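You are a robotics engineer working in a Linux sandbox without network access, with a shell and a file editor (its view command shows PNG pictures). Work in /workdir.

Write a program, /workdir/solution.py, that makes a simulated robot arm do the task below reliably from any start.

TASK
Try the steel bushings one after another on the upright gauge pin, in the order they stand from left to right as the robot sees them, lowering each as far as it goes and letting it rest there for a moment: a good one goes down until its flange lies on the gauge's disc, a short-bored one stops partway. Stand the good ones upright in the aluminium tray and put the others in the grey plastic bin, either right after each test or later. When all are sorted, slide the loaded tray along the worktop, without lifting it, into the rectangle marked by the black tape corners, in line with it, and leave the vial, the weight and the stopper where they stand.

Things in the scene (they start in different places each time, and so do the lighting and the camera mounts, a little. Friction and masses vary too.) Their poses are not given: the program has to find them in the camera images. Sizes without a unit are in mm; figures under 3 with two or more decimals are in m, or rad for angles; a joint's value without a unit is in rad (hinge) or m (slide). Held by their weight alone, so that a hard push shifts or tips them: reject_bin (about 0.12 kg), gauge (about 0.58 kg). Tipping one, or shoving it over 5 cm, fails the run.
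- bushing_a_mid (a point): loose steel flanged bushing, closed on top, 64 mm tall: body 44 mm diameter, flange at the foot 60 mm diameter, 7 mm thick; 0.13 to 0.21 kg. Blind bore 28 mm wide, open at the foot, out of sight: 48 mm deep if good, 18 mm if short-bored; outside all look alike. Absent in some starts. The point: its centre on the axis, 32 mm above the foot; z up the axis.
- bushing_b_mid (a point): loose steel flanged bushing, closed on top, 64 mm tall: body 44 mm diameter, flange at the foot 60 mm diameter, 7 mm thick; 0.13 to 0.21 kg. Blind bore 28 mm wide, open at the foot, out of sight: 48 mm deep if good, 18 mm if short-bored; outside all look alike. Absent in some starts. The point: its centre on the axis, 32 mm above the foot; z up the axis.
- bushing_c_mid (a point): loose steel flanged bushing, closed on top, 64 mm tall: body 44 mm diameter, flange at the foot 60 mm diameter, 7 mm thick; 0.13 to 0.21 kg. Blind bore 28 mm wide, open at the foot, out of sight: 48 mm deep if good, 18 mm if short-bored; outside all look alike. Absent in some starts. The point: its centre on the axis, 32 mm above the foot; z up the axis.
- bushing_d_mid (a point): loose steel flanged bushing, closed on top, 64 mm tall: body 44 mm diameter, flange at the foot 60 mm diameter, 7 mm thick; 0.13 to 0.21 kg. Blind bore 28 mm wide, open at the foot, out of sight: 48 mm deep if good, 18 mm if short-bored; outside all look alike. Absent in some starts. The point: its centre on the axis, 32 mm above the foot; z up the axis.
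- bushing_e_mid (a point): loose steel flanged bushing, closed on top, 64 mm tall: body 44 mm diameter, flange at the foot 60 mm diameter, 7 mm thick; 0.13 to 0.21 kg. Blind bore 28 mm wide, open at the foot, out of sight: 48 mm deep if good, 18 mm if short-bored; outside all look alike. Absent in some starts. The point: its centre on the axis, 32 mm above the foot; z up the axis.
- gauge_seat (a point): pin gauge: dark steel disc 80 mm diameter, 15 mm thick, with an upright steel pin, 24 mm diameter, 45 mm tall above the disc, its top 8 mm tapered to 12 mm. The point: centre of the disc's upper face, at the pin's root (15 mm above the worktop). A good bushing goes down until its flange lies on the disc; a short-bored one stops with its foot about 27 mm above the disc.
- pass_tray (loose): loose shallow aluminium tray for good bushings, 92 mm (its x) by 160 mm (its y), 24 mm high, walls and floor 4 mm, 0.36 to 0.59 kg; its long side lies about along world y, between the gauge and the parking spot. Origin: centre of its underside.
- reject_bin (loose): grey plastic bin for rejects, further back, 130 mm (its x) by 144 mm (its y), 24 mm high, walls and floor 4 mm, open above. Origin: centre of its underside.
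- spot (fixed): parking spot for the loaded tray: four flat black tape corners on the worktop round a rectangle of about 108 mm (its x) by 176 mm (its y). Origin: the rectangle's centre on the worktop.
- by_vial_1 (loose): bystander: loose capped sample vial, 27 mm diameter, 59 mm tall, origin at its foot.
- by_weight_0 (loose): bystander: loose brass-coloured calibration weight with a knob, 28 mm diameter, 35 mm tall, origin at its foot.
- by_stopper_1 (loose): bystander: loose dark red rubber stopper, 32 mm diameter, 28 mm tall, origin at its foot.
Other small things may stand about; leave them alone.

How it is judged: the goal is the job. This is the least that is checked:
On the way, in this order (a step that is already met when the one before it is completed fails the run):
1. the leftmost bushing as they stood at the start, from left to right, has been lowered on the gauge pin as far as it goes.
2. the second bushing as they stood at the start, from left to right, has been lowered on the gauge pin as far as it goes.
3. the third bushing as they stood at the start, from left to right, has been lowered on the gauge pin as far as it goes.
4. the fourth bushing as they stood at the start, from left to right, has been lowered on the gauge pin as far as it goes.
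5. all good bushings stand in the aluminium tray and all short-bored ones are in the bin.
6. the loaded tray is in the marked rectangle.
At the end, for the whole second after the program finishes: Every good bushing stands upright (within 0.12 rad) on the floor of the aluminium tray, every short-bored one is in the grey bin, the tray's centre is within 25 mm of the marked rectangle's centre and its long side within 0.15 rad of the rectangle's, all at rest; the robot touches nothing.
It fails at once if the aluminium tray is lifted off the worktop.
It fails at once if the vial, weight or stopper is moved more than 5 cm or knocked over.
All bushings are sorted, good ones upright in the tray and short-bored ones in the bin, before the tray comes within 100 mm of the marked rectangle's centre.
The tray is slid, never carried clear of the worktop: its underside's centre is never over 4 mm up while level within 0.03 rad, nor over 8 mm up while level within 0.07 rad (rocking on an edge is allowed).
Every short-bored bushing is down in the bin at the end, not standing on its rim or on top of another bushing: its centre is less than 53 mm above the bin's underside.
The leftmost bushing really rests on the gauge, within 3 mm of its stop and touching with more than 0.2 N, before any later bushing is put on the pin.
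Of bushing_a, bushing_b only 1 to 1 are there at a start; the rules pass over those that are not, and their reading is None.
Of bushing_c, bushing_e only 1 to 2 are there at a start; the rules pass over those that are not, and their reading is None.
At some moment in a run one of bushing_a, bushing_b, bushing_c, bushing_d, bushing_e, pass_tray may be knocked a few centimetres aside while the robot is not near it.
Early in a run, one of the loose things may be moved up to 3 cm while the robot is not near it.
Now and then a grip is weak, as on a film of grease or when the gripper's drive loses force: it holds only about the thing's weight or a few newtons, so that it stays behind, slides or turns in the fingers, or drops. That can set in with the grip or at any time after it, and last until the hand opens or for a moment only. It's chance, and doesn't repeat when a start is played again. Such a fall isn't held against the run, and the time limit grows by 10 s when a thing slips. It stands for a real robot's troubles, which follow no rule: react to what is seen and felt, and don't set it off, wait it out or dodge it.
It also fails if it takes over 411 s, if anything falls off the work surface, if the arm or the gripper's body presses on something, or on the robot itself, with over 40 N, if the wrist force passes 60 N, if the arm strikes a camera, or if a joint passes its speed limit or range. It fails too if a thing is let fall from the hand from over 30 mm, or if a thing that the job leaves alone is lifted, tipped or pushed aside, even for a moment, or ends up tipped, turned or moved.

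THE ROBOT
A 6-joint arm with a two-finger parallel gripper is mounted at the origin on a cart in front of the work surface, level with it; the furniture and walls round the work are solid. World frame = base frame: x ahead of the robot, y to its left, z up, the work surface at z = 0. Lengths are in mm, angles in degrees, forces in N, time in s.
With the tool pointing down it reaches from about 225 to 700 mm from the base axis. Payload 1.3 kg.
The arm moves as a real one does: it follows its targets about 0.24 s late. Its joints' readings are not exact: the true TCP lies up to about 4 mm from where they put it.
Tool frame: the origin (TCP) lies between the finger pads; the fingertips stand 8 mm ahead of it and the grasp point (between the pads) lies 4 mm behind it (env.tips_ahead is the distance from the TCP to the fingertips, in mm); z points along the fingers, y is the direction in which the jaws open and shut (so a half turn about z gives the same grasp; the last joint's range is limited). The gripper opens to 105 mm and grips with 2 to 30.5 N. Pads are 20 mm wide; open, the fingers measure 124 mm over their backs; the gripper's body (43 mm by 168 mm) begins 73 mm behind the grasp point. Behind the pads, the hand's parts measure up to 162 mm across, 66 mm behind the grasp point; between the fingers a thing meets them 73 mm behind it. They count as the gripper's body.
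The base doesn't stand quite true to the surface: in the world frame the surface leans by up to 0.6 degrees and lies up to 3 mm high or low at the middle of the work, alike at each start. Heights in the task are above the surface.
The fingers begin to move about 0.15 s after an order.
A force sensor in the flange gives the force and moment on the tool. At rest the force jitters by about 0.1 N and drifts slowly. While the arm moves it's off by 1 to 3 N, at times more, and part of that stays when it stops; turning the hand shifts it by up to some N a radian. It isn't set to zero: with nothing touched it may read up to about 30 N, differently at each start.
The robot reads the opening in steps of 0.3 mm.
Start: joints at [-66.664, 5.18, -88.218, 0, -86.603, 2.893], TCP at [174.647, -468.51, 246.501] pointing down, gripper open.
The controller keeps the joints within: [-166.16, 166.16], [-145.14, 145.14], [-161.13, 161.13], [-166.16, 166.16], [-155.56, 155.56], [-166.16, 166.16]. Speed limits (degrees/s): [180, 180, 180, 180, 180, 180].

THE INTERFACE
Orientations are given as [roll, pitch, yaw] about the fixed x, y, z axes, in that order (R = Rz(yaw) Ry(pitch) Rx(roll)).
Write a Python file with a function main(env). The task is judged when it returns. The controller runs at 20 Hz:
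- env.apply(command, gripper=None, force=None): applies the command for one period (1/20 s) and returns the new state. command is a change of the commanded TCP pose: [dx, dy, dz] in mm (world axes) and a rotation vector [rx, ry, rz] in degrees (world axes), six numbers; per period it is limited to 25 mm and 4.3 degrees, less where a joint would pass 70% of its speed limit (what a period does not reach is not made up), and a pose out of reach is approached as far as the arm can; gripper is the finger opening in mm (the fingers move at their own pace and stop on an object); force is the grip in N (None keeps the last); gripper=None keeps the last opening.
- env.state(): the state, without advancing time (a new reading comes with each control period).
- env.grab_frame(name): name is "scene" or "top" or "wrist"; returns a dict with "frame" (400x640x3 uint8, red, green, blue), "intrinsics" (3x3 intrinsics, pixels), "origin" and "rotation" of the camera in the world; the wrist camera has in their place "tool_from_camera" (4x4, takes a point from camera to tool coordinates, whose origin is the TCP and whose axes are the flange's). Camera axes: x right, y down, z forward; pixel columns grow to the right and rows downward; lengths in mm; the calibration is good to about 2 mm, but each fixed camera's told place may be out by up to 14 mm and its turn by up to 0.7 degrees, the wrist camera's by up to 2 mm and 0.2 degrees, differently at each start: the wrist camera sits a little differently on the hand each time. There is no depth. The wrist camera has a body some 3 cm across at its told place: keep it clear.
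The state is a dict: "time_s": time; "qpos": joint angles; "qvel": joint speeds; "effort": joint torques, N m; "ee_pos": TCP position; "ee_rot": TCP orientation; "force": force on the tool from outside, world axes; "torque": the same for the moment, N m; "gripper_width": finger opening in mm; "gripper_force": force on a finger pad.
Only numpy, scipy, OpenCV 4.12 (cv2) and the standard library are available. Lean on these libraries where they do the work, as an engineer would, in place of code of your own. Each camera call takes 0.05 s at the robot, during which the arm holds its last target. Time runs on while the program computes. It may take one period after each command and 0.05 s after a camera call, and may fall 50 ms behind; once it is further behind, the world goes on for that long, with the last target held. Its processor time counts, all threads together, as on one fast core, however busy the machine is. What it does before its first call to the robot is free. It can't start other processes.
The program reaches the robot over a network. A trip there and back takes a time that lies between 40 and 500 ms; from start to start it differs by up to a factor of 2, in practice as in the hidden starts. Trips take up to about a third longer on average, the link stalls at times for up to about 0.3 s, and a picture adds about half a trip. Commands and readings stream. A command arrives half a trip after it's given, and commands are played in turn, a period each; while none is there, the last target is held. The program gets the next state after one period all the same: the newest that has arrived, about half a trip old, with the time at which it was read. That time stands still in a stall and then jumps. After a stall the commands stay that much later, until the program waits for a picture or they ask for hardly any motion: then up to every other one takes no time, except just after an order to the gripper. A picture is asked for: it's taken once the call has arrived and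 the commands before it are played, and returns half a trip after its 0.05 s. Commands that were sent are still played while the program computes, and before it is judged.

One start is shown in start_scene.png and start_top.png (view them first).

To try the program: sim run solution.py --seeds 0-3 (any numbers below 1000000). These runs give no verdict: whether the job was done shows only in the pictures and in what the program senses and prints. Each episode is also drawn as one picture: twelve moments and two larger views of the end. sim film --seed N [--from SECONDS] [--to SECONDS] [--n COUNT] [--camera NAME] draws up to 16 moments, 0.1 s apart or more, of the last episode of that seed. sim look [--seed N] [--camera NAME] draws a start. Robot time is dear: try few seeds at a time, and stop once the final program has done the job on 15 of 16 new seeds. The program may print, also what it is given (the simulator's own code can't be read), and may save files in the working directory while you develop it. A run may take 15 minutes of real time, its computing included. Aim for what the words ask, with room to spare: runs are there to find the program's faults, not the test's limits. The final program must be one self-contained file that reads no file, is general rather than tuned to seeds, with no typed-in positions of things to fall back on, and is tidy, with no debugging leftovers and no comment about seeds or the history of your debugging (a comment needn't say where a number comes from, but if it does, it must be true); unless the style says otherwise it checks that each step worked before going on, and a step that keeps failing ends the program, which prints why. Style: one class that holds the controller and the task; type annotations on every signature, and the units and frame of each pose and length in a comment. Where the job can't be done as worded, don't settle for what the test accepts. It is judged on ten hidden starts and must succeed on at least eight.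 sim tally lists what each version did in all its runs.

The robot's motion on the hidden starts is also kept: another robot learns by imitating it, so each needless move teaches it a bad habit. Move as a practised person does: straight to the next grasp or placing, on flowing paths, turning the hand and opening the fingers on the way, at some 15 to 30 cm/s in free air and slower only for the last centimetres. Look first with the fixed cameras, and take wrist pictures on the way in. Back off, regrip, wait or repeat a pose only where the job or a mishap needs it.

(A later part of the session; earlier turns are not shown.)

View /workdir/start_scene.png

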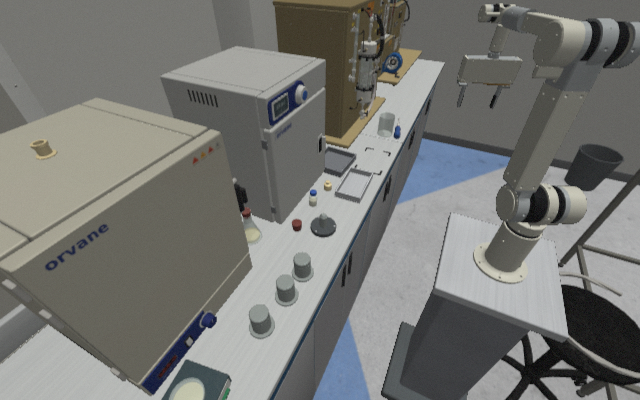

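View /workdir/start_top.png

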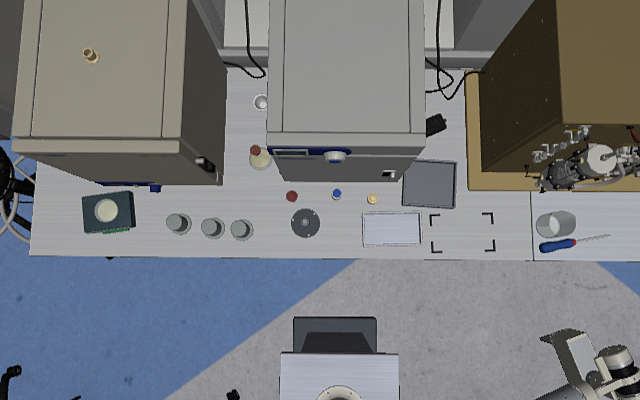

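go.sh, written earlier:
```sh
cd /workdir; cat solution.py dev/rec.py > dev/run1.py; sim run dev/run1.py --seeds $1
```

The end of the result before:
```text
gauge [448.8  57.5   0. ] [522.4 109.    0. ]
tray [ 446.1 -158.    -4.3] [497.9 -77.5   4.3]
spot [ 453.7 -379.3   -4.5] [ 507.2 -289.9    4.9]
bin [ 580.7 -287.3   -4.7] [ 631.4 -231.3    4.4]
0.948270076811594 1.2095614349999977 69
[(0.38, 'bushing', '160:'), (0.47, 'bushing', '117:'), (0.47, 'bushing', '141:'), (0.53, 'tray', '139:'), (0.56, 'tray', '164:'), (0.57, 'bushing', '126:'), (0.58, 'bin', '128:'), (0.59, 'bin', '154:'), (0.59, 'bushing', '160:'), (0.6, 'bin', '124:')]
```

```bash
cd /workdir && wc -l solution.py && cat solution.py | head -520
```

```bash
cd /workdir && sed -n 520,1200p solution.py; cat dev/go.sh
```

```text
868 solution.py
"""Gauge the bushings on the pin, sort them into tray and bin, and slide the tray into its spot.

Lengths are in mm, angles in degrees, forces in N. Poses are in the world (robot base) frame unless a
comment says otherwise. Things are found by fitting their known edges to the pictures: roughly with the
fixed cameras, then closely with the wrist camera on the way in.
"""
from __future__ import annotations

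from itertools import product
from types import SimpleNamespace
from typing import Any, Callable, Sequence

import cv2
import numpy as np
from scipy.ndimage import maximum_filter
from scipy.optimize import linear_sum_assignment
from scipy.spatial.transform import Rotation

Array = np.ndarray
View = SimpleNamespace   # a picture and its camera, see make_view
Fit = SimpleNamespace    # a thing found in a picture, see refine
Thing = SimpleNamespace  # what is known of a thing, see BushingSorter.new_thing
Leg = SimpleNamespace    # a straight piece of a path, see leg

# Sizes of the things, mm. A thing's own frame has its origin at the centre of its underside, z up.
BODY_R, FLANGE_R, FLANGE_H, BUSHING_H = 22.0, 30.0, 7.0, 64.0
DISC_R, DISC_H, PIN_R, PIN_TOP = 40.0, 15.0, 12.0, 60.0
SHORT_STOP = 27.0  # foot of a short-bored bushing above the disc
WALL, RIM_H = 4.0, 24.0
HALF = {"tray": (46.0, 80.0), "bin": (65.0, 72.0), "spot": (54.0, 88.0)}  # half sizes along x, y
END_WALL = HALF["tray"][1] - WALL / 2  # y of the middle of the tray's end wall
TAPE_ARM, TAPE_W = 30.0, 5.0
CYLINDERS = {"bushing": ((FLANGE_R - 0.2, 0.0, FLANGE_H), (BODY_R - 0.3, FLANGE_H, BUSHING_H - 0.4)),
             "gauge": ((DISC_R - 0.4, 0.0, DISC_H), (PIN_R, DISC_H, PIN_TOP - 8.0))}  # radius, z from, z to
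# Where bushings go (x, y; mm, container's frame). The tray's -y end stays free for a finger.
SLOTS = {"tray": ((0.0, 42.0), (0.0, -22.0)), "bin": ((27.0, -2.0), (-27.0, -34.5), (-27.0, 31.0))}

# The work cell, mm, world frame.
WORK_MIDDLE, WORK_REACH = (520.0, 20.0), (120.0, 500.0)  # the part of the worktop that is searched (x, y)
FURNITURE_X = 605.0            # the ovens' fronts: no part of the hand may pass this, except over the bin
LANE_X = FURNITURE_X - 120.0   # with the TCP here the hand clears them at any yaw
OVEN_CORNER = (615.0, -158.0)  # x, y of the front corner of the oven next to the bin

# The hand.
PERIOD = 0.05                  # s
LAG = 0.11                     # s, the part of the arm's lag that commands make up for by leading
CAMERA, CAMERA_R = (74.0, 5.0, -136.0), 17.0  # mm: the wrist camera's place in the tool frame, its radius
LEAN = 12.0                    # degrees: the wrist leans back about the jaw axis, away from the ovens
ROW_YAW, BIN_YAW = 38.0, 101.0  # degrees: least reach towards the ovens; slim in the gap between them
GRASP_H = 36.0                 # mm, TCP above a held bushing's foot: the fingertips clear a container's rim
CARRY_H = 120.0                # mm, world z of the TCP with a bushing
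HOVER_H = 102.0                # mm, world z of the TCP with the hand empty
PINCH_H = 25.0                 # mm, TCP above the worktop at the tray's wall: the fingertips clear the flanges
OPEN, EASED, PINCH = 68.0, 57.0, 20.0  # mm between the pads: to pick, to let go, to take the tray's wall
GRIP, TRAY_GRIP, TOUCH = 16.0, 28.0, 4.5  # N
FAST, BRISK, NEAR, GENTLE = 270.0, 150.0, 100.0, 45.0  # mm/s
TURN_SPEED = 65.0              # degrees/s
TRIES = 4


# ---------------------------------------------------------------- vision
# A thing's pose is [x, y, z, roll, pitch, yaw]: its origin in mm and its turn in degrees, world frame.

def turn(rpy: Sequence[float]) -> Array:
    """Rotation matrix of [roll, pitch, yaw] in degrees."""
    return Rotation.from_euler("xyz", rpy, degrees=True).as_matrix()


def make_view(frame: dict, origin: Array, axes: Array) -> View:
    """Prepare a picture. origin (mm) and axes (3x3) are the camera's, in the world frame."""
    image = cv2.GaussianBlur(frame["frame"].astype(np.float32), (0, 0), 0.7)
    image = np.log(image + 25.0) * 100.0
    gx, gy = (cv2.Sobel(image, cv2.CV_32F, *d, scale=0.125) for d in ((1, 0), (0, 1)))
    mean = np.full((1, 3), 1 / 3, np.float32)
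    xx, yy, xy = (cv2.transform(a * b, mean) for a, b in ((gx, gx), (gy, gy), (gx, gy)))
    # Edge direction as a doubled angle; its length saturates, so faint edges count like strong ones.
    field = cv2.merge([xx - yy, 2 * xy]) / (xx + yy + 1.5 ** 2)[..., None]
    return View(image=image, field=field, origin=np.asarray(origin, float), axes=axes,
                intrinsics=np.asarray(frame["intrinsics"], float), hidden=np.zeros(image.shape[:2], np.uint8))


def project(view: View, points: Array) -> Array:
    """Pixels (column, row) of world points in mm."""
    p = (points - view.origin) @ (view.axes @ view.intrinsics.T)
    return p[..., :2] / np.maximum(p[..., 2:], 1.0)


def sample(image: Array, pixels: Array) -> Array:
    """Bilinear values of an image at pixels of shape (rows, columns, 2); zero outside it."""
    return cv2.remap(image, pixels.astype(np.float32), None, cv2.INTER_LINEAR)


def hide(view: View, points: Array) -> None:
    """Mark the convex hull of world points (mm) as blocking the view."""
    hull = cv2.convexHull(np.clip(project(view, points), -5e3, 5e3).astype(np.int32))
    cv2.fillConvexPoly(view.hidden, hull, 1)


def ring(radius: float, z: float, count: int) -> Array:
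    """Points on a level circle, mm, in the thing's frame."""
    a = np.linspace(0, 2 * np.pi, count, endpoint=False)
    return np.c_[radius * np.cos(a), radius * np.sin(a), np.full(count, z)]


def hide_bushing(view: View, pose: Array) -> None:
    """Mark a bushing at the given world pose as blocking the view."""
    for radius, low, high in CYLINDERS["bushing"]:
        hide(view, np.r_[ring(radius + 2, low, 24), ring(radius + 2, high, 24)] @ turn(pose[3:]).T + pose[:3])


def is_solid(kind: str, p: Array) -> Array:
    """Whether points (mm, thing's frame) lie inside the thing."""
    x, y, z = np.abs(p[..., 0]), np.abs(p[..., 1]), p[..., 2]
    if kind in CYLINDERS:
        r = np.hypot(x, y)
        return np.any([(r < radius - 0.05) & (z > low) & (z < high) for radius, low, high in CYLINDERS[kind]], axis=0)
    hx, hy = HALF[kind]
    hollow = (x <= hx - WALL + 0.01) & (y <= hy - WALL + 0.01) & (z >= WALL)
    return (x < hx - 0.01) & (y < hy - 0.01) & (z > 0) & (z < RIM_H) & ~hollow & (kind != "spot")


def outline(kind: str, eye: Array, step: float) -> tuple[Array, Array]:
    """Points, step mm apart, and unit tangents of the edges seen from eye; all in the thing's frame, mm."""
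    points, tangents = [], []

    def line(a: Sequence[float], b: Sequence[float]) -> None:
        run = np.subtract(b, a)
        count = max(2, round(np.linalg.norm(run) / step))
        points.append(a + np.outer((np.arange(count) + 0.5) / count, run))
        tangents.append(np.tile(run / np.linalg.norm(run), (count, 1)))

    if kind in CYLINDERS:
        for radius, low, high in CYLINDERS[kind]:
            for z in (low, high):
                points.append(ring(radius, z, round(2 * np.pi * radius / step)))
                tangents.append(np.cross([0, 0, 1], points[-1]) / radius)
            distance = np.hypot(*eye[:2])
            if distance > 2 * radius:
                for side in (-1, 1):
                    a = np.arctan2(eye[1], eye[0]) + side * np.arccos(radius / distance)
                    line(*([radius * np.cos(a), radius * np.sin(a), z] for z in (low, high)))
    elif kind == "spot":
        for sx, sy in ((1, 1), (1, -1), (-1, 1), (-1, -1)):
            for inset in (0.0, TAPE_W):
                x, y = np.subtract(HALF[kind], inset)
                line([sx * x, sy * y, 0], [sx * (HALF[kind][0] - TAPE_ARM), sy * y, 0])
                line([sx * x, sy * y, 0], [sx * x, sy * (HALF[kind][1] - TAPE_ARM), 0])
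    else:
        for inset, z in ((0.3, RIM_H - 0.3), (WALL, RIM_H - 0.3), (WALL, WALL), (0.0, 0.3)):
            x, y = np.subtract(HALF[kind], inset)
            corners = [[x, y, z], [-x, y, z], [-x, -y, z], [x, -y, z]]
            for i in range(4):
                line(corners[i - 1], corners[i])
    p, t = np.concatenate(points), np.concatenate(tangents)
    rays = (eye - p) / np.linalg.norm(eye - p, axis=1, keepdims=True)
    seen = ~is_solid(kind, p[:, None] + rays[:, None] * np.geomspace(1.5, 70, 16)[:, None]).any(axis=1)
    return p[seen], t[seen]


def edges_at(view: View, kind: str, pose: Array, step: float) -> tuple[Array, Array]:
    """The thing's visible edge points (mm, its own frame) and their unit normals in the picture."""
    axes = turn(pose[3:])
    points, tangents = outline(kind, (view.origin - pose[:3]) @ axes, step)
    world = points @ axes.T + pose[:3]
    along = project(view, world + tangents @ axes.T) - project(view, world)
    return points, along[:, ::-1] * [1, -1] / np.maximum(np.linalg.norm(along, axis=1, keepdims=True), 1e-9)


def search(view: View, kind: str, pose: Array, reach: Sequence[float], turns: Sequence[Sequence[float]],
           count: int, grid: float) -> list[Array]:
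    """The best-matching world poses on a grid (mm) within reach (x, y, z; mm) of pose.

    Each of the turns ([roll, pitch, yaw], degrees) is tried, added to the pose's own.
    """
    ticks = [grid * np.arange(-(r // grid), r // grid + 1) for r in reach]
    shifts = np.stack(np.meshgrid(*ticks, indexing="ij"), -1)
    matrix = view.axes @ view.intrinsics.T
    moved = (shifts.reshape(-1, 3) @ matrix).astype(np.float32)
    pixel = np.linalg.norm(pose[:3] - view.origin) / view.intrinsics[0, 0]  # mm per pixel
    field = cv2.GaussianBlur(view.field * (1 - view.hidden)[..., None], (0, 0), max(0.5 * grid / pixel, 0.3))
    scores = []
    for added in turns:
        trial = pose + np.r_[0, 0, 0, added]
        points, n = edges_at(view, kind, trial, 22.0 if kind in SLOTS else 9.0)
        base = ((points @ turn(trial[3:]).T + trial[:3] - view.origin) @ matrix).astype(np.float32)
        u, v, w = (moved[:, i, None] + base[:, i] for i in range(3))
        wanted = np.c_[n[:, 0] ** 2 - n[:, 1] ** 2, 2 * n[:, 0] * n[:, 1]].astype(np.float32)
        found = cv2.remap(field, u / w, v / w, cv2.INTER_LINEAR)
        scores.append((found.reshape(len(moved), -1) @ wanted.ravel()).reshape(shifts.shape[:3]) / len(points))
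    best, which = np.max(scores, axis=0), np.argmax(scores, axis=0)
    peaks = sorted(map(tuple, np.argwhere(best == maximum_filter(best, int(24 / grid) | 1))), key=lambda at: -best[at])
    return [pose + np.r_[shifts[at], turns[which[at]]] for at in peaks[:count]]


def refine(view: View, kind: str, pose: Array, free: Sequence[int], masked_to: float = np.inf) -> Fit:
    """Fit the free entries of a world pose to the picture's edges.

    Edges above masked_to (mm, thing's frame) stand in front of whatever is masked in the picture.
    Returns the pose, `seen` (share of the edges in view) and `match` (share of those found in place).
    """
    pose, free = np.array(pose, float), list(free)
    pixel = np.linalg.norm(pose[:3] - view.origin) / view.intrinsics[0, 0]  # mm per pixel
    for window in (3.5, 2.5, 1.5, 1.2):  # mm
        points, normals = edges_at(view, kind, pose, 3.0)
        trials = np.r_[[pose], pose + 0.1 * np.eye(6)[free]]
        pixels = project(view, points @ turn(trials[:, 3:]).transpose(0, 2, 1) + trials[:, None, :3])
        half = max(window / pixel, 1.25)
        offsets = np.arange(-np.ceil(2 * half) - 1, np.ceil(2 * half) + 1.5) / 2
        strip = pixels[0][:, None] + normals[:, None] * offsets[:, None]
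        profile = sample(view.image, strip)
        in_picture = ((strip > 0) & (strip < np.array(view.hidden.shape[::-1]) - 1)).all(axis=(1, 2))
        seen = in_picture & (~sample(view.hidden, strip).any(axis=1) | (points[:, 2] > masked_to))
        slope = np.sqrt(((profile[:, 2:] - profile[:, :-2]) ** 2).mean(axis=2))
        peak = (slope[:, 1:-1] >= slope[:, :-2]) & (slope[:, 1:-1] > slope[:, 2:])
        pull = peak * np.sqrt(slope[:, 1:-1]) * np.exp(-(offsets[2:-2] / half) ** 2)
        rows, k = np.arange(len(points)), pull.argmax(axis=1)
        a, b, c = (slope[rows, k + i] for i in range(3))
        miss = offsets[k + 2] + 0.25 * np.clip((a - c) / np.minimum(a - 2 * b + c, -1e-6), -1, 1)
        direction = sample(view.field, (pixels[0] + normals * miss[:, None])[None])[0]
        agree = (direction[:, 0] * (normals[:, 0] ** 2 - normals[:, 1] ** 2)
                 + direction[:, 1] * 2 * normals[:, 0] * normals[:, 1])
        weight = seen * peak[rows, k] * np.clip(agree, 0, 1) ** 2
        jacobian = ((pixels[1:] - pixels[0]) * normals).sum(axis=2).T / 0.1
        change = np.zeros(len(free))
        for _ in range(4):
            w = weight / (1 + ((miss - jacobian @ change) / (0.4 * half)) ** 2)
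            change = np.linalg.solve(jacobian.T * w @ jacobian + 0.02 * np.eye(len(free)), jacobian.T @ (w * miss))
        pose[free] += change
    in_place = (weight > 0.1) & (np.abs(miss - jacobian @ change) < max(0.9 / pixel, 0.8))
    return Fit(pose=pose, seen=seen.mean(), match=in_place.sum() / max(seen.sum(), 1))


def merit(fit: Fit) -> float:
    """Rank of a fit: mostly how well it matches, a little how much of it is in view."""
    return fit.match * fit.seen ** 0.3


def find(view: View, kind: str, pose: Array, reach: Sequence[float], count: int = 1, grid: float = 3.0,
         yaw_reach: float = 12.0, fit_height: bool = False, least_match: float = 0.55) -> list[Fit]:
    """Convincing fits, best first, of an upright thing within reach (x, y; mm) and yaw_reach (degrees) of a pose."""
    boxy = kind in HALF
    turns = [(0.0, 0.0, yaw) for yaw in (np.arange(-yaw_reach, yaw_reach + 1, 4.0) if boxy else [0.0])]
    free = [0, 1, 5] if boxy else [0, 1]
    fits = [refine(view, kind, start, free) for start in search(view, kind, pose, (*reach, 0.0), turns, count, grid)]
    if fit_height:  # a half-hidden bushing does not tell its height
        fits = [refine(view, kind, fit.pose, free + [2]) if kind != "bushing" or fit.seen > 0.75 else fit
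                for fit in fits if fit.match > 0.3]
    least_seen = 0.2 if kind == "gauge" else 0.3  # the bushing in the hand hides most of the gauge
    return sorted((fit for fit in fits if fit.match > least_match and fit.seen > least_seen), key=merit, reverse=True)


# ---------------------------------------------------------------- geometry

def upright(x: float, y: float, z: float = 0.0, yaw: float = 0.0) -> Array:
    """World pose of an upright thing; mm and degrees."""
    return np.array([x, y, z, 0.0, 0.0, yaw])


def to_world(pose: Array, xy: Sequence[float], z: float = 0.0) -> Array:
    """World position (mm) of a point given in the frame of the thing at pose."""
    return pose[:3] + turn(pose[3:]) @ [xy[0], xy[1], z]


def to_local(pose: Array, point: Array) -> Array:
    """A world point's x, y (mm) in the frame of the thing at pose."""
    return ((point[:3] - pose[:3]) @ turn(pose[3:]))[:2]


def hand_axes(yaw: float, lean: float) -> Array:
    """Tool axes in the world: pointing down, turned by yaw, the wrist leant back about the jaw axis (degrees)."""
    return turn([180.0, -lean, yaw])


def reach_ahead(yaw: float, lean: float) -> float:
    """How far (mm, world x) the gripper's body and the camera stick out beyond the TCP; angles in degrees."""
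    corners = np.array([[22.0, 84.0, -70.0], [22.0, -84.0, -70.0], CAMERA])  # mm, tool frame
    return float((corners @ hand_axes(yaw, lean)[0] + [0.0, 0.0, CAMERA_R]).max())


def leg(xyz: Sequence[float], speed: float, yaw: float | None = None, lean: float | None = None,
        opening: float | None = None) -> Leg:
    """A straight move of the TCP to xyz (mm, world) at speed (mm/s); yaw and lean in degrees, opening in mm."""
    return Leg(xyz=np.array(xyz, float), speed=speed, yaw=yaw, lean=lean, opening=opening)


# ---------------------------------------------------------------- controller and task

class BushingSorter:
    """Drives the arm through the whole job. A step that keeps failing raises RuntimeError."""

    def __init__(self, env: Any) -> None:
        self.env = env
        self.state: dict = env.state()
        self.pos = np.array(self.state["ee_pos"], float)  # commanded TCP, mm, world
        self.yaw, self.lean = float(self.state["ee_rot"][2]), 0.0  # commanded, degrees, see hand_axes
        self.clear_z = 0.0  # world z (mm) to which the TCP must rise before it moves sideways
        self.held: Array | None = None  # foot of the bushing in the hand, mm, tool frame
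        self.held_lean = LEAN  # the lean (degrees) at which that bushing hangs upright
        self.worktop_z: float | None = None  # world z (mm) of the worktop, once it has been felt at the gauge
        self.top_errors: list[Array] = []  # wrist less top camera positions (x, y), mm, world
        self.scene_shift = np.zeros(6)  # a world pose from the scene camera less that from the top camera, mm
        self.things: dict[str, Thing] = {}  # gauge, tray, bin and spot
        self.bushings: list[Thing] = []  # left to right as they stood at the start

    # ---- motion

    def report(self, text: str) -> None:
        print(f"{self.state['time_s']:6.1f} s  {text}")

    def hold(self, periods: int, opening: float | None = None, force: float | None = None) -> None:
        """Keep the target for some periods; opening in mm, force in N."""
        for _ in range(periods):
            self.state = self.env.apply(np.zeros(6), opening, force)

    def step(self, target: Array, opening: float | None = None) -> None:
        """Command [x, y, z, yaw, lean] (mm and degrees, world) for one period."""
        rotation = Rotation.from_matrix(hand_axes(*target[3:]) @ hand_axes(self.yaw, self.lean).T)
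        self.state = self.env.apply(np.r_[target[:3] - self.pos, rotation.as_rotvec(degrees=True)], opening)
        self.pos, self.yaw, self.lean = target[:3].copy(), float(target[3]), float(target[4])

    def move(self, legs: Sequence[Leg], until: Callable[[], bool] | None = None) -> bool:
        """Run through the legs in one flowing motion. False if `until`, or losing the bushing, cut it short."""
        start = here = np.r_[self.pos, self.yaw, self.lean]
        steps, openings = [], []
        for piece in legs:
            there = np.r_[piece.xyz, here[3] if piece.yaw is None else piece.yaw,
                          here[4] if piece.lean is None else piece.lean]
            seconds = max(np.linalg.norm((there - here)[:3]) / piece.speed,
                          np.linalg.norm((there - here)[3:]) / TURN_SPEED)
            count = max(1, int(np.ceil(seconds / PERIOD)))
            steps += [(there - here) / count] * count
            openings += [piece.opening] * count
            here = there
        window = np.hanning(11)[1:-1]  # rounds the corners and the changes of speed
        steps = np.stack([np.convolve(column, window / window.sum()) for column in np.transpose(steps)], axis=1)
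        steps = np.r_[steps, np.zeros((1, 5))]
        targets = start + np.cumsum(steps, axis=0) + steps * LAG / PERIOD
        openings = [None] * 4 + openings + [None] * 5
        for target, change, opening in zip(targets, steps, openings):
            self.step(target, opening)
            if self.lost() or (until is not None and until()):
                if np.linalg.norm(change[:2]) > 2.0:
                    for share in (0.6, 0.3, 0.1):
                        self.step(np.r_[self.pos, self.yaw, self.lean] + share * change)
                return False
        return True

    def travel(self, xyz: Sequence[float], yaw: float, opening: float | None = None,
               until: Callable[[], bool] | None = None) -> bool:
        """Rise, then go to a TCP position (mm, world) above the things, keeping clear of the ovens."""
        legs = []
        if self.pos[2] < self.clear_z - 10:
            # The big joints start late, which swings the fingers inwards; a small outward lead cancels that.
            outward = np.r_[self.pos[:2] / np.linalg.norm(self.pos[:2]), 0.0]
            legs = [leg(self.pos + 2.5 * outward + [0, 0, 6], GENTLE, lean=self.lean + 0.6),
                    leg([*self.pos[:2], max(self.clear_z, min(xyz[2], CARRY_H))], BRISK, lean=self.lean)]
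        if (self.yaw > BIN_YAW - 5) != (yaw > BIN_YAW - 5):  # into or out of the gap in which the bin stands
            legs.append(leg([LANE_X, OVEN_CORNER[1] - 40.0, xyz[2]], FAST, BIN_YAW - 14.0, LEAN, opening))
        return self.move(legs + [leg(xyz, FAST, yaw, LEAN, opening)], until)

    def still(self) -> bool:
        """Whether every joint turns at less than 1.5 degrees/s."""
        return np.abs(self.state["qvel"]).max() < 1.5

    def lost(self) -> bool:
        """Whether the fingers have shut on nothing while they should hold a bushing."""
        return self.held is not None and self.state["gripper_width"] < 2 * BODY_R - 8

    def empty(self) -> bool:
        """Whether there is no bushing in the hand."""
        return self.held is None or self.lost()

    def close(self, force: float) -> float:
        """Shut the fingers with a force in N, and return the opening (mm) at which they stop."""
        widths = [self.state["gripper_width"]]
        for _ in range(50):
            before = self.state["time_s"]
            self.hold(1, 0.0, force)
            if self.state["time_s"] > before:
                widths.append(self.state["gripper_width"])
            needed = 2 if self.state["gripper_force"] > 0.7 * force else 4  # readings that must agree
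            if widths[-1] < widths[0] - 3 and np.ptp(widths[-needed:]) < 0.6:
                break
        return widths[-1]

    def release(self, opening: float) -> None:
        """Open the fingers to opening (mm) and see that they let go."""
        self.held = None
        for _ in range(50):
            self.hold(1, opening)
            if self.state["gripper_width"] > opening - 6:
                return
        raise RuntimeError("the fingers do not open")

    def lower(self, foot_xy: Array, clear_z: float, depths: Sequence[float], lean: float) -> bool:
        """Lower the held bushing at foot_xy (mm, world) until it bears on something.

        clear_z and depths are world heights of its foot (mm); it is over foot_xy from clear_z down.
        Each depth lies just below a possible stop, and the hand goes no further until the readings, which
        come late, show that it got there unhindered. True if a stop held the hand up; the hand has then eased
        off so that the bushing rests. False if none did, as when the bushing slides in a weak grip.
        """
        offset = hand_axes(self.yaw, lean) @ self.held  # from the TCP to the foot, mm, world axes
        unloaded = self.state["force"][2]

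        def load() -> float:  # N, upwards
            return self.state["force"][2] - unloaded

        legs = [leg([*foot_xy, clear_z] - offset, NEAR * 1.2, lean=lean)]
        for depth in depths:
            if clear_z > depth + 20:
                legs.append(leg([*foot_xy, depth + 12] - offset, NEAR))
            self.move(legs + [leg([*foot_xy, depth] - offset, GENTLE)], lambda: load() > 2 * TOUCH)
            pressed = 0
            for _ in range(40):
                self.hold(1)
                gap = self.state["ee_pos"][2] - self.pos[2]  # mm above the target
                pressed = pressed + 1 if load() > TOUCH and self.still() and gap > 0.7 else 0
                if pressed == 2:
                    self.step(np.r_[self.pos[:2], self.state["ee_pos"][2] - 0.5, self.yaw, self.lean])
                    return True
                if gap <= 0.7 or self.lost():
                    break
            if load() > TOUCH / 2 or self.lost():
                break
            legs, clear_z = [], depth
        return False

    # ---- looking

    def look_around(self) -> tuple[View, View]:
        """Pictures from the top and the scene camera."""
        frames = [self.env.grab_frame(name) for name in ("top", "scene")]
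        self.state = self.env.state()
        top, scene = (make_view(frame, frame["origin"], turn(frame["rotation"])) for frame in frames)
        return top, scene

    def find_around(self, views: tuple[View, View], kind: str, pose: Array, reach: Sequence[float],
                    count: int) -> list[Fit]:
        """Fits, best first, from the top camera within reach (x, y; mm) of a world pose.

        Where the edges are faint, a fit counts only if the scene camera sees the thing there too.
        """
        fits = find(views[0], kind, pose, reach, count, 3.0 if kind == "bushing" else 4.0, least_match=0.3)
        for fit in fits:
            if fit.match < 0.65:
                second = find(views[1], kind, fit.pose + self.scene_shift, (18, 18), yaw_reach=0.0, least_match=0.0)
                fit.match = max(fit.match - 0.1, (fit.match + (second[0].match if second else 0.0)) / 2)
        return sorted((fit for fit in fits if fit.match > 0.44), key=merit, reverse=True)

    def look(self) -> View:
        """A wrist picture with the fingers masked. A picture lags the readings, so the arm settles first."""
        self.hold(4)
        for _ in range(TRIES):
            frame = self.env.grab_frame("wrist")
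            self.state = self.env.state()
            if self.still():
                break
        tcp, axes, mount = self.state["ee_pos"], turn(self.state["ee_rot"]), np.asarray(frame["tool_from_camera"])
        view = make_view(frame, tcp + axes @ mount[:3, 3], axes @ mount[:3, :3])
        gap = self.state["gripper_width"] / 2
        for box in (((-11, 11), (gap - 0.5, gap + 11), (-62, 9)), ((-14, 14), (gap + 2, gap + 70), (-75, -60))):
            for side in (-1, 1):  # boxes round a finger and its carriage, mm, tool frame
                hide(view, np.array(list(product(*box))) * [1, side, 1] @ axes.T + tcp)
        return view

    @staticmethod
    def new_thing(pose: Array) -> Thing:
        """A record of a thing at a world pose; `rough` says that the pose is from the top camera.

        For a bushing: `start` is where it was first picked up (mm, world), `home` is "tray" or "bin" once it has
        been tested, and `slot` is where it stands there (x, y; mm, container's frame) once it is `done`.
        """
        return Thing(pose=pose, rough=True, start=None, home=None, slot=None, done=False)

    def top_error(self) -> Array:
        """What to add to a world pose from the top camera, as far as the wrist camera has shown; mm."""
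        return np.r_[np.median(self.top_errors, axis=0) if self.top_errors else np.zeros(2), np.zeros(4)]

    def guess(self, thing: Thing) -> Array:
        """Best world pose of a thing."""
        return thing.pose + (self.top_error() if thing.rough else 0.0)

    def sighted(self, thing: Thing, pose: Array) -> None:
        """Note a world pose measured with the wrist camera."""
        if thing.rough:
            self.top_errors.append(pose[:2] - thing.pose[:2])
        thing.pose, thing.rough = pose, False

    def survey(self) -> None:
        """Find everything with the fixed cameras."""
        views = self.look_around()

        def place_of(kind: str, xy: Sequence[float], reach: Sequence[float]) -> Array:  # mm, world
            fits = self.find_around(views, kind, upright(*xy), reach, 2)
            if not fits:
                raise RuntimeError(f"the {kind} is not to be seen")
            self.things[kind] = self.new_thing(fits[0].pose)
            return fits[0].pose

        gauge = place_of("gauge", WORK_MIDDLE, (WORK_REACH[0], WORK_REACH[1] / 2))
        for fit in find(views[1], "gauge", gauge, (65, 65), least_match=0.35):
            self.scene_shift = fit.pose - gauge
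        # The bushings stand left of the gauge; to its right come the tray, then the spot with the bin behind.
        tray = place_of("tray", gauge[:2] - [0, 200], (72, 100))
        place_of("spot", tray[:2] - [0, 230], (72, 120))
        place_of("bin", tray[:2] + [130, -150], (72, 110))
        fits = self.find_around(views, "bushing", upright(gauge[0], gauge[1] + 270), (110, 230), 6)
        self.bushings = [self.new_thing(fit.pose) for fit in sorted(fits, key=lambda fit: -fit.pose[1])]
        if not 3 <= len(self.bushings) <= 4:
            raise RuntimeError(f"{len(self.bushings)} bushings are seen where there must be 3 or 4")

    def locate(self, view: View, kind: str) -> Array | None:
        """Update the gauge, tray, bin or spot from a wrist picture; its world pose, or None if not seen."""
        guess = self.guess(self.things[kind])
        view = View(**{**vars(view), "hidden": view.hidden.copy()})
        for b in self.inside(kind):
            hide_bushing(view, upright(*to_world(guess, b.slot, WALL)))
        fit_height = kind != "gauge" or self.worktop_z is None
        fits = find(view, kind, guess, (15, 15), 1, 3.0, 4.0, fit_height)
```

```text
        fits = find(view, kind, guess, (15, 15), 1, 3.0, 4.0, fit_height)
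        if not fits or fits[0].match < 0.8:  # it may have been moved
            fits += find(view, kind, guess, (80, 80), 3, 3.5, 24.0, fit_height)
        if not fits:
            return None
        best = max(fits, key=merit)
        if kind in SLOTS and best.match < 0.88:  # a wall's two edges are easily taken for each other
            for shift in ((WALL, 0), (-WALL, 0), (0, WALL), (0, -WALL)):
                fits.append(refine(view, kind, upright(*to_world(best.pose, shift), best.pose[5]), [0, 1, 2, 5]))
        self.sighted(self.things[kind], max(fits, key=merit).pose)
        return self.things[kind].pose

    def match_bushings(self, fits: Sequence[Fit], bushings: Sequence[Thing]) -> list[tuple[Thing, Fit]]:
        """Pair fits with known bushings so that these have moved least."""
        if not fits or not bushings:
            return []
        cost = [[np.sum((self.guess(b)[:2] - fit.pose[:2]) ** 2) for fit in fits] for b in bushings]
        return [(bushings[i], fits[j]) for i, j in zip(*linear_sum_assignment(cost))]

    def in_hand(self, view: View) -> Array | None:
        """Measure how the bushing sits in the fingers and mask it; its world pose, or None if it is not there."""
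        tcp, axes = self.state["ee_pos"], turn(self.state["ee_rot"])

        def fit_from(start: Array) -> Fit:  # with the hand's yaw, its pitch is the turn about the jaw axis
            return refine(view, "bushing", start, [0, 1, 2, 4], BUSHING_H - 2)

        fits = [fit_from(np.r_[tcp + axes @ self.held, 0.0, self.held_lean - self.lean, self.yaw])]
        if fits[0].match < 0.95:  # it may have slid or turned
            fits.append(fit_from(fits[0].pose + [0, 0, -3, 0, 0, 0]))
        if max(fit.match for fit in fits) < 0.93:
            for pitch in range(-24, 25, 6):
                middle = upright(*(tcp - turn([0, pitch, self.yaw]) @ [0, 0, GRASP_H + 8]), self.yaw)
                fits.append(fit_from(search(view, "bushing", middle, (9, 9, 30), [(0, pitch, 0)], 1, 3.0)[0]))
        fit = max(fits, key=merit)
        if self.lost() or fit.match < 0.65:
            return None
        self.held, self.held_lean = (fit.pose[:3] - tcp) @ axes, self.lean + fit.pose[4]
        hide_bushing(view, fit.pose)
        return fit.pose

    # ---- steps of the job

    @staticmethod
    def hover_for(pose: Array, z: float, back: float = 16.0) -> Array:
        """TCP position (mm, world) at height z, back mm short of a pose so that the camera sees it past the hand."""
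        x, y = pose[:2] - back * hand_axes(ROW_YAW, 0.0)[:2, 0]
        return np.array([min(x, FURNITURE_X - 85), y, z])

    def choose_grasp(self, bushing: Thing) -> tuple[float, float, float]:
        """Lean and yaw (degrees) and opening (mm) that keep the hand clear of the neighbours and the ovens."""
        others = [self.guess(b) for b in self.bushings if b is not bushing]

        def room(option: tuple[float, float, float]) -> float:  # least gap, mm
            lean, yaw, opening = option
            gaps = [FURNITURE_X - 6 - bushing.pose[0] - reach_ahead(yaw, lean)]
            sweep = (BUSHING_H - GRASP_H) * np.tan(np.radians(lean)) / 2  # a leaning finger is wider, mm
            for other in others:
                across, along = np.abs(to_local(upright(*bushing.pose[:3], yaw), other) + [sweep, 0])
                gaps.append(np.hypot(max(across - 10 - sweep, 0), max(along - opening / 2 - 10, 0)) - BODY_R)
            return min(5.0, *gaps)

        yaws = ROW_YAW + np.array([0, -12, 15, -30, 32, -55])
        options = list(product((LEAN, LEAN + 8, LEAN + 16), yaws, (OPEN, EASED)))  # the plainest first
        return next((option for option in options if room(option) >= 5), None) or max(options, key=room)

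    def grip(self, bushing: Thing) -> bool:
        """Shut the fingers, which stand round the bushing, and check that it is between them."""
        if abs(self.close(GRIP) - 2 * BODY_R) > 3:
            self.release(OPEN)
            return False
        self.held, self.held_lean = (bushing.pose[:3] - self.pos) @ hand_axes(self.yaw, self.lean), self.lean
        return True

    def sight_bushing(self, bushing: Thing) -> bool:
        """Go over a bushing and measure it, and its neighbours, with the wrist camera."""
        for _ in range(2):
            guess = self.guess(bushing)
            self.travel(self.hover_for(guess, HOVER_H + max(guess[2], 0.0)), ROW_YAW, OPEN)
            fits = find(self.look(), "bushing", guess, (100, 130), 4, fit_height=True)
            own = None
            for b, fit in self.match_bushings([fit for fit in fits if fit.match > 0.7], self.bushings):
                if b is bushing:
                    own = fit
                    self.sighted(b, fit.pose)
                elif not b.done:
                    self.sighted(b, upright(*fit.pose[:2], b.pose[2]))
            if own is None or own.seen > 0.75:
                break
        return own is not None

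    def pick(self, bushing: Thing) -> bool:
        """Take hold of a bushing that the wrist camera has just measured."""
        lean, yaw, opening = self.choose_grasp(bushing)
        foot = bushing.pose[:3]  # mm, world
        bushing.start = foot if bushing.start is None else bushing.start
        self.clear_z = foot[2] + BUSHING_H + 22
        unloaded = self.state["force"][2]
        if not self.move([leg([*foot[:2], self.clear_z], NEAR * 1.2, yaw, lean, opening),
                          leg(foot + [0, 0, GRASP_H], NEAR)], lambda: self.state["force"][2] - unloaded > 12):
            return False
        return self.grip(bushing)

    def carry(self, bushing: Thing, kind: str, xyz: Array, yaw: float) -> tuple[View, Array] | None:
        """Carry the held bushing to a TCP position (mm, world) and look at it and at the thing of that kind.

        Returns the picture and the thing's world pose; None if one of the two is not seen or the bushing is gone.
        """
        start, lean = self.pos.copy(), self.lean  # mm, world; degrees

        def slack_at_lift_off() -> bool:
            return (self.state["gripper_force"] < 0.5 * GRIP and start[2] < self.clear_z - 10
                    and np.linalg.norm((self.pos - start)[:2]) < 10)

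        if not self.travel(xyz, yaw, until=slack_at_lift_off) and not self.lost():
            self.report("the grip has gone slack: taking a fresh one")
            self.move([leg(start, NEAR, lean=lean)])
            self.release(EASED)
            if self.grip(bushing):
                self.travel(xyz, yaw)
        if self.empty():
            return None
        view = self.look()
        pose = None if self.in_hand(view) is None else self.locate(view, kind)
        return None if pose is None else (view, pose)

    def test(self, bushing: Thing) -> bool:
        """Lower the held bushing on the pin, let it rest, and judge it by the height at which it stopped."""
        for attempt in range(TRIES):
            back = (20.0 if self.worktop_z is None else 9.0) + 15 * attempt
            hover = self.hover_for(self.guess(self.things["gauge"]), CARRY_H + 15 * attempt, back)
            arrival = self.carry(bushing, "gauge", hover, ROW_YAW)
            if self.empty():
                return False
            if arrival is None:
                continue
            gauge = arrival[1]
            disc = gauge[2] + DISC_H  # world z of the disc's face, mm
            lean = float(np.clip(self.held_lean, -5, 32)) if abs(self.held_lean - LEAN) > 4 else LEAN
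            hang = -(hand_axes(self.yaw, lean) @ self.held)[2]  # TCP above the foot, mm
            firm = self.lower(gauge[:2], gauge[2] + PIN_TOP + 12, [disc + SHORT_STOP - 3.5, disc - 3, disc - 6.5], lean)
            self.clear_z = CARRY_H
            pose = None if self.lost() else self.in_hand(self.look())  # it rests while the picture is taken
            if self.lost():
                return False
            if pose is None:
                continue
            height, new_hang = pose[2] - disc, self.state["ee_pos"][2] - pose[2]  # mm
            self.report(f"stopped {height:.1f} mm above the disc")
            stop = 0.0 if height < SHORT_STOP / 2 else SHORT_STOP
            pushed_up = hang - new_hang > 1.5
            if abs(height - stop) > 4.5 or not (firm or pushed_up):
                continue
            bushing.pose, bushing.home = upright(*pose[:3]), "bin" if stop else "tray"
            self.worktop_z = gauge[2] = pose[2] - stop - DISC_H
            self.clear_z = pose[2] + BUSHING_H + 22
            if pushed_up or lean != LEAN or abs(new_hang - GRASP_H) > 5:
                self.report("it does not sit right in the fingers: taking a fresh grip")
                self.release(EASED)
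                self.move([leg(pose[:3] + [0, 0, GRASP_H], GENTLE, lean=LEAN)])
                return self.grip(bushing)
            return True
        raise RuntimeError("the bushing does not go down on the pin")

    def free_slot(self, kind: str, pose: Array, inside: Sequence[Thing]) -> tuple[Array, float]:
        """Where (x, y; mm, container's frame) the next bushing goes, and the room (mm) round its flange there."""
        limit = np.subtract(HALF[kind], WALL + FLANGE_R + 2)
        spots = np.array(list(product(*(np.arange(-edge, edge + 0.1, 0.5) for edge in limit))))
        if kind == "bin":  # the camera must stay beside the oven and clear of its corner
            camera = spots @ turn(pose[3:])[:2, :2].T + pose[:2] + (hand_axes(BIN_YAW, LEAN) @ CAMERA)[:2]
            gap = OVEN_CORNER - camera
            spots = spots[(gap[:, 1] > 0) & (np.linalg.norm(np.maximum(gap, 0), axis=1) > CAMERA_R + 4)]
        room = np.min([(limit + 2 - np.abs(spots)).min(axis=1)]
                      + [np.linalg.norm(spots - b.slot, axis=1) - 2 * FLANGE_R for b in inside], axis=0)
        best = min(3.0, room.max())
        spots = spots[room >= best]
        wanted = SLOTS[kind][min(len(inside), len(SLOTS[kind]) - 1)]
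        return spots[np.linalg.norm(spots - wanted, axis=1).argmin()], best

    def inside(self, kind: str) -> list[Thing]:
        """The bushings that have been put in a container."""
        return [b for b in self.bushings if b.done and b.home == kind]

    def check_contents(self, view: View, kind: str, pose: Array) -> bool:
        """Update the bushings in the container at a world pose. False if one that should show does not."""
        inside = self.inside(kind)
        if not inside:
            return True
        for b in inside:
            b.pose = upright(*to_world(pose, b.slot)[:2], self.worktop_z + WALL)
        fits = find(view, "bushing", upright(*pose[:2], self.worktop_z + WALL), (45, 60), len(inside) + 1)
        pairs = self.match_bushings([fit for fit in fits if fit.match > 0.65], inside)
        for b, fit in pairs:
            b.pose, b.slot = fit.pose, to_local(pose, fit.pose)
        return all(any(b is seen for seen, _ in pairs) or refine(view, "bushing", b.pose, [0]).seen < 0.6
                   for b in inside)

    def set_down(self, bushing: Thing, foot: Array) -> bool:
        """Stand the held bushing with its foot at a point (mm, world), and let go once it is down."""
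        self.clear_z = foot[2] + BUSHING_H + 22
        lean = min(self.held_lean, 30.0) if self.held_lean > LEAN + 4 else LEAN
        firm = self.lower(foot[:2], foot[2] + BUSHING_H + 12, [foot[2] - 2.5, foot[2] - 6], lean)
        if self.lost() or (not firm and self.in_hand(self.look()) is None):
            return False
        height = (self.state["ee_pos"] + turn(self.state["ee_rot"]) @ self.held)[2] - foot[2]  # mm too high
        if height > (FLANGE_H + 4 if bushing.home == "bin" else 4):  # in the bin it may lie on another's flange
            return False
        self.release(EASED)
        bushing.pose = upright(*foot)
        return True

    def place(self, bushing: Thing) -> bool:
        """Stand the held bushing in the tray or the bin."""
        kind = bushing.home
        for attempt in range(TRIES):
            guess, inside = self.guess(self.things[kind]), self.inside(kind)
            if kind == "bin":  # hover: TCP, mm, world
                hover = np.r_[guess[:2] + [-90, -12], CARRY_H]
            else:
                hover = self.hover_for(to_world(guess, SLOTS[kind][bool(inside)]), CARRY_H)
            hover += np.array([-45, 0, 25]) * min(attempt, 2)  # a wider view after a failure
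            arrival = self.carry(bushing, kind, hover, BIN_YAW if kind == "bin" else ROW_YAW)
            if self.empty():
                return False
            if arrival is None or (not self.check_contents(arrival[0], kind, arrival[1]) and attempt < 2):
                continue
            bushing.slot, room = self.free_slot(kind, arrival[1], inside)
            if kind == "tray" and room < 1 and len(inside) == 1:
                self.report("the bushing in the tray has been knocked into the way: moving it back first")
                self.travel([*bushing.start[:2], CARRY_H], ROW_YAW)
                if not self.empty() and self.set_down(bushing, bushing.start):
                    inside[0].done = False
                    self.sort(inside[0])
                    return False
            elif room < (1 if kind == "tray" else BODY_R - FLANGE_R + 1):
                raise RuntimeError(f"there is no room left in the {kind}")
            elif self.set_down(bushing, np.r_[to_world(arrival[1], bushing.slot)[:2], self.worktop_z + WALL]):
                return True
            if self.empty():
                return False
        raise RuntimeError(f"the bushing cannot be stood in the {kind}")

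    def recover(self, bushing: Thing, near: Array) -> None:
        """Draw the arm back and find, with the fixed cameras, a bushing that got away near a point (mm, world)."""
        self.travel([LANE_X - 150, self.pos[1] * 0.7, 170.0], ROW_YAW, OPEN)
        self.hold(4)
        views, error = self.look_around(), self.top_error()
        fits = self.find_around(views, "bushing", upright(*WORK_MIDDLE), np.add(WORK_REACH, [30, 0]), 8)
        for height in (DISC_H, DISC_H + SHORT_STOP):
            on_pin = self.guess(self.things["gauge"]) - error + [0, 0, height, 0, 0, 0]
            fits += self.find_around(views, "bushing", on_pin, (9, 9), 1)
        others = [self.guess(b)[:2] for b in self.bushings if b is not bushing]
        spare = [fit for fit in fits if all(np.linalg.norm((fit.pose + error)[:2] - xy) > 35 for xy in others)]
        if not spare:
            raise RuntimeError("a bushing is not to be seen standing anywhere: it may have fallen over")
        fit = max(spare, key=lambda fit: merit(fit) - np.linalg.norm(fit.pose[:2] - near[:2]) / 1000)
        bushing.pose, bushing.rough = fit.pose + error, False
        if bushing.home:  # it may have come down where it belongs
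            bushing.slot = to_local(self.guess(self.things[bushing.home]), bushing.pose)
            bushing.done = bool((np.abs(bushing.slot) < np.subtract(HALF[bushing.home], FLANGE_R - 1)).all())

    def sort(self, bushing: Thing) -> None:
        """Test one bushing, unless it has been tested, and put it where it belongs."""
        for _ in range(TRIES + 2):
            if not self.sight_bushing(bushing):
                self.report("the bushing is not where it was")
                self.recover(bushing, bushing.pose)
            elif not self.pick(bushing):
                self.report("the grasp failed")
            elif (bushing.home or self.test(bushing)) and self.place(bushing):
                bushing.done = True
            elif self.lost():
                self.report("the bushing has slipped from the fingers")
                self.held = None
                if np.linalg.norm(self.state["ee_pos"][:2] - bushing.pose[:2]) > 40:  # it fell on the way
                    self.recover(bushing, self.state["ee_pos"])
            if bushing.done:
                return
        raise RuntimeError("a bushing keeps getting away")

    def slide_path(self, tray: Array, spot: Array) -> list[Array]:
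        """World poses through which the tray goes to the spot, giving way to the bin if that is close."""
        def corners(kind: str, pose: Array) -> Array:  # mm, world
            return np.array([to_world(pose, np.multiply(HALF[kind], signs)) for signs in product((1, -1), (1, -1))])

        bin_corners, tray_corners = corners("bin", self.guess(self.things["bin"])), corners("tray", tray)
        front = bin_corners[:, 0].min() - 3  # world x (mm) that the tray must not pass beside the bin
        lane = min(front - HALF["tray"][0] - 4, spot[0])  # world x (mm) of its centre there
        path = []
        if tray[1] - spot[1] > 100 and max(tray_corners[:, 0].max(), spot[0] + HALF["tray"][0]) > front:
            run_up = np.clip(tray_corners[:, 1].min() - bin_corners[:, 1].max() - 8, 15, 60)
            path = [upright(lane, y, tray[2]) for y in (tray[1] - run_up, spot[1] + 35)]
        return path + [upright(*spot[:2], tray[2], spot[5])]

    def draw_tray(self, tray: Array, spot: Array) -> None:
        """Pinch an end wall of the tray and slide it from one world pose to the other."""
        ys = [b.slot[1] for b in self.inside("tray")] or [0.0]  # mm, tray's frame
        end = -1 if min(ys) > -36 or -min(ys) < max(ys) else 1  # the leading wall, unless a bushing stands at it

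        def at_wall(pose: Array, height: float) -> Array:  # TCP, mm, world
            return np.r_[to_world(pose, (0.0, end * END_WALL))[:2], self.worktop_z + height]

        self.move([leg(at_wall(tray, BUSHING_H + 26), BRISK, tray[5], opening=PINCH),
                   leg(at_wall(tray, PINCH_H), NEAR)])
        if abs(self.close(TRAY_GRIP) - WALL) < 2.5:
            self.move([leg(at_wall(pose, PINCH_H), BRISK, pose[5]) for pose in self.slide_path(tray, spot)])
            self.hold(4)
            self.things["tray"].pose = upright(*spot[:2], tray[2], spot[5])
        else:
            self.report("the fingers missed the tray's wall")
        self.release(PINCH)
        self.move([leg([*self.pos[:2], CARRY_H], BRISK)])

    def park_tray(self) -> None:
        """Slide the tray into the tape corners, and check that it is there with its load."""
        tray = self.guess(self.things["tray"])
        self.travel([*to_world(tray, (-12, -END_WALL))[:2], CARRY_H], tray[5], PINCH)
        for _ in range(TRIES + 1):
            view = self.look()
            tray = self.locate(view, "tray")
            if self.things["spot"].rough:
                self.locate(view, "spot")
            if tray is None:  # take a wider view
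                self.travel([*to_world(self.guess(self.things["tray"]), (-30, 0))[:2], CARRY_H + 45], self.yaw)
                continue
            loaded = self.check_contents(view, "tray", tray)
            spot = self.guess(self.things["spot"])
            miss, skew = np.linalg.norm(tray[:2] - spot[:2]), abs(tray[5] - spot[5])
            if miss < 8 and skew < 3:
                self.report(f"the tray is parked, {miss:.1f} mm and {skew:.1f} degrees off")
                if not loaded:
                    raise RuntimeError("a good bushing is not to be seen standing in the tray")
                return
            self.draw_tray(tray, spot)
        raise RuntimeError("the tray does not end up in the marked rectangle")

    def run(self) -> None:
        self.survey()
        for number, bushing in enumerate(self.bushings, 1):
            self.sort(bushing)
            self.report(f"bushing {number} of {len(self.bushings)} is in the {bushing.home}")
        self.park_tray()


def main(env: Any) -> None:
    cv2.setNumThreads(1)
    try:
        BushingSorter(env).run()
    except RuntimeError as error:
        print(f"Stopped: {error}")
cd /workdir; cat solution.py dev/rec.py > dev/run1.py; sim run dev/run1.py --seeds $1
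```

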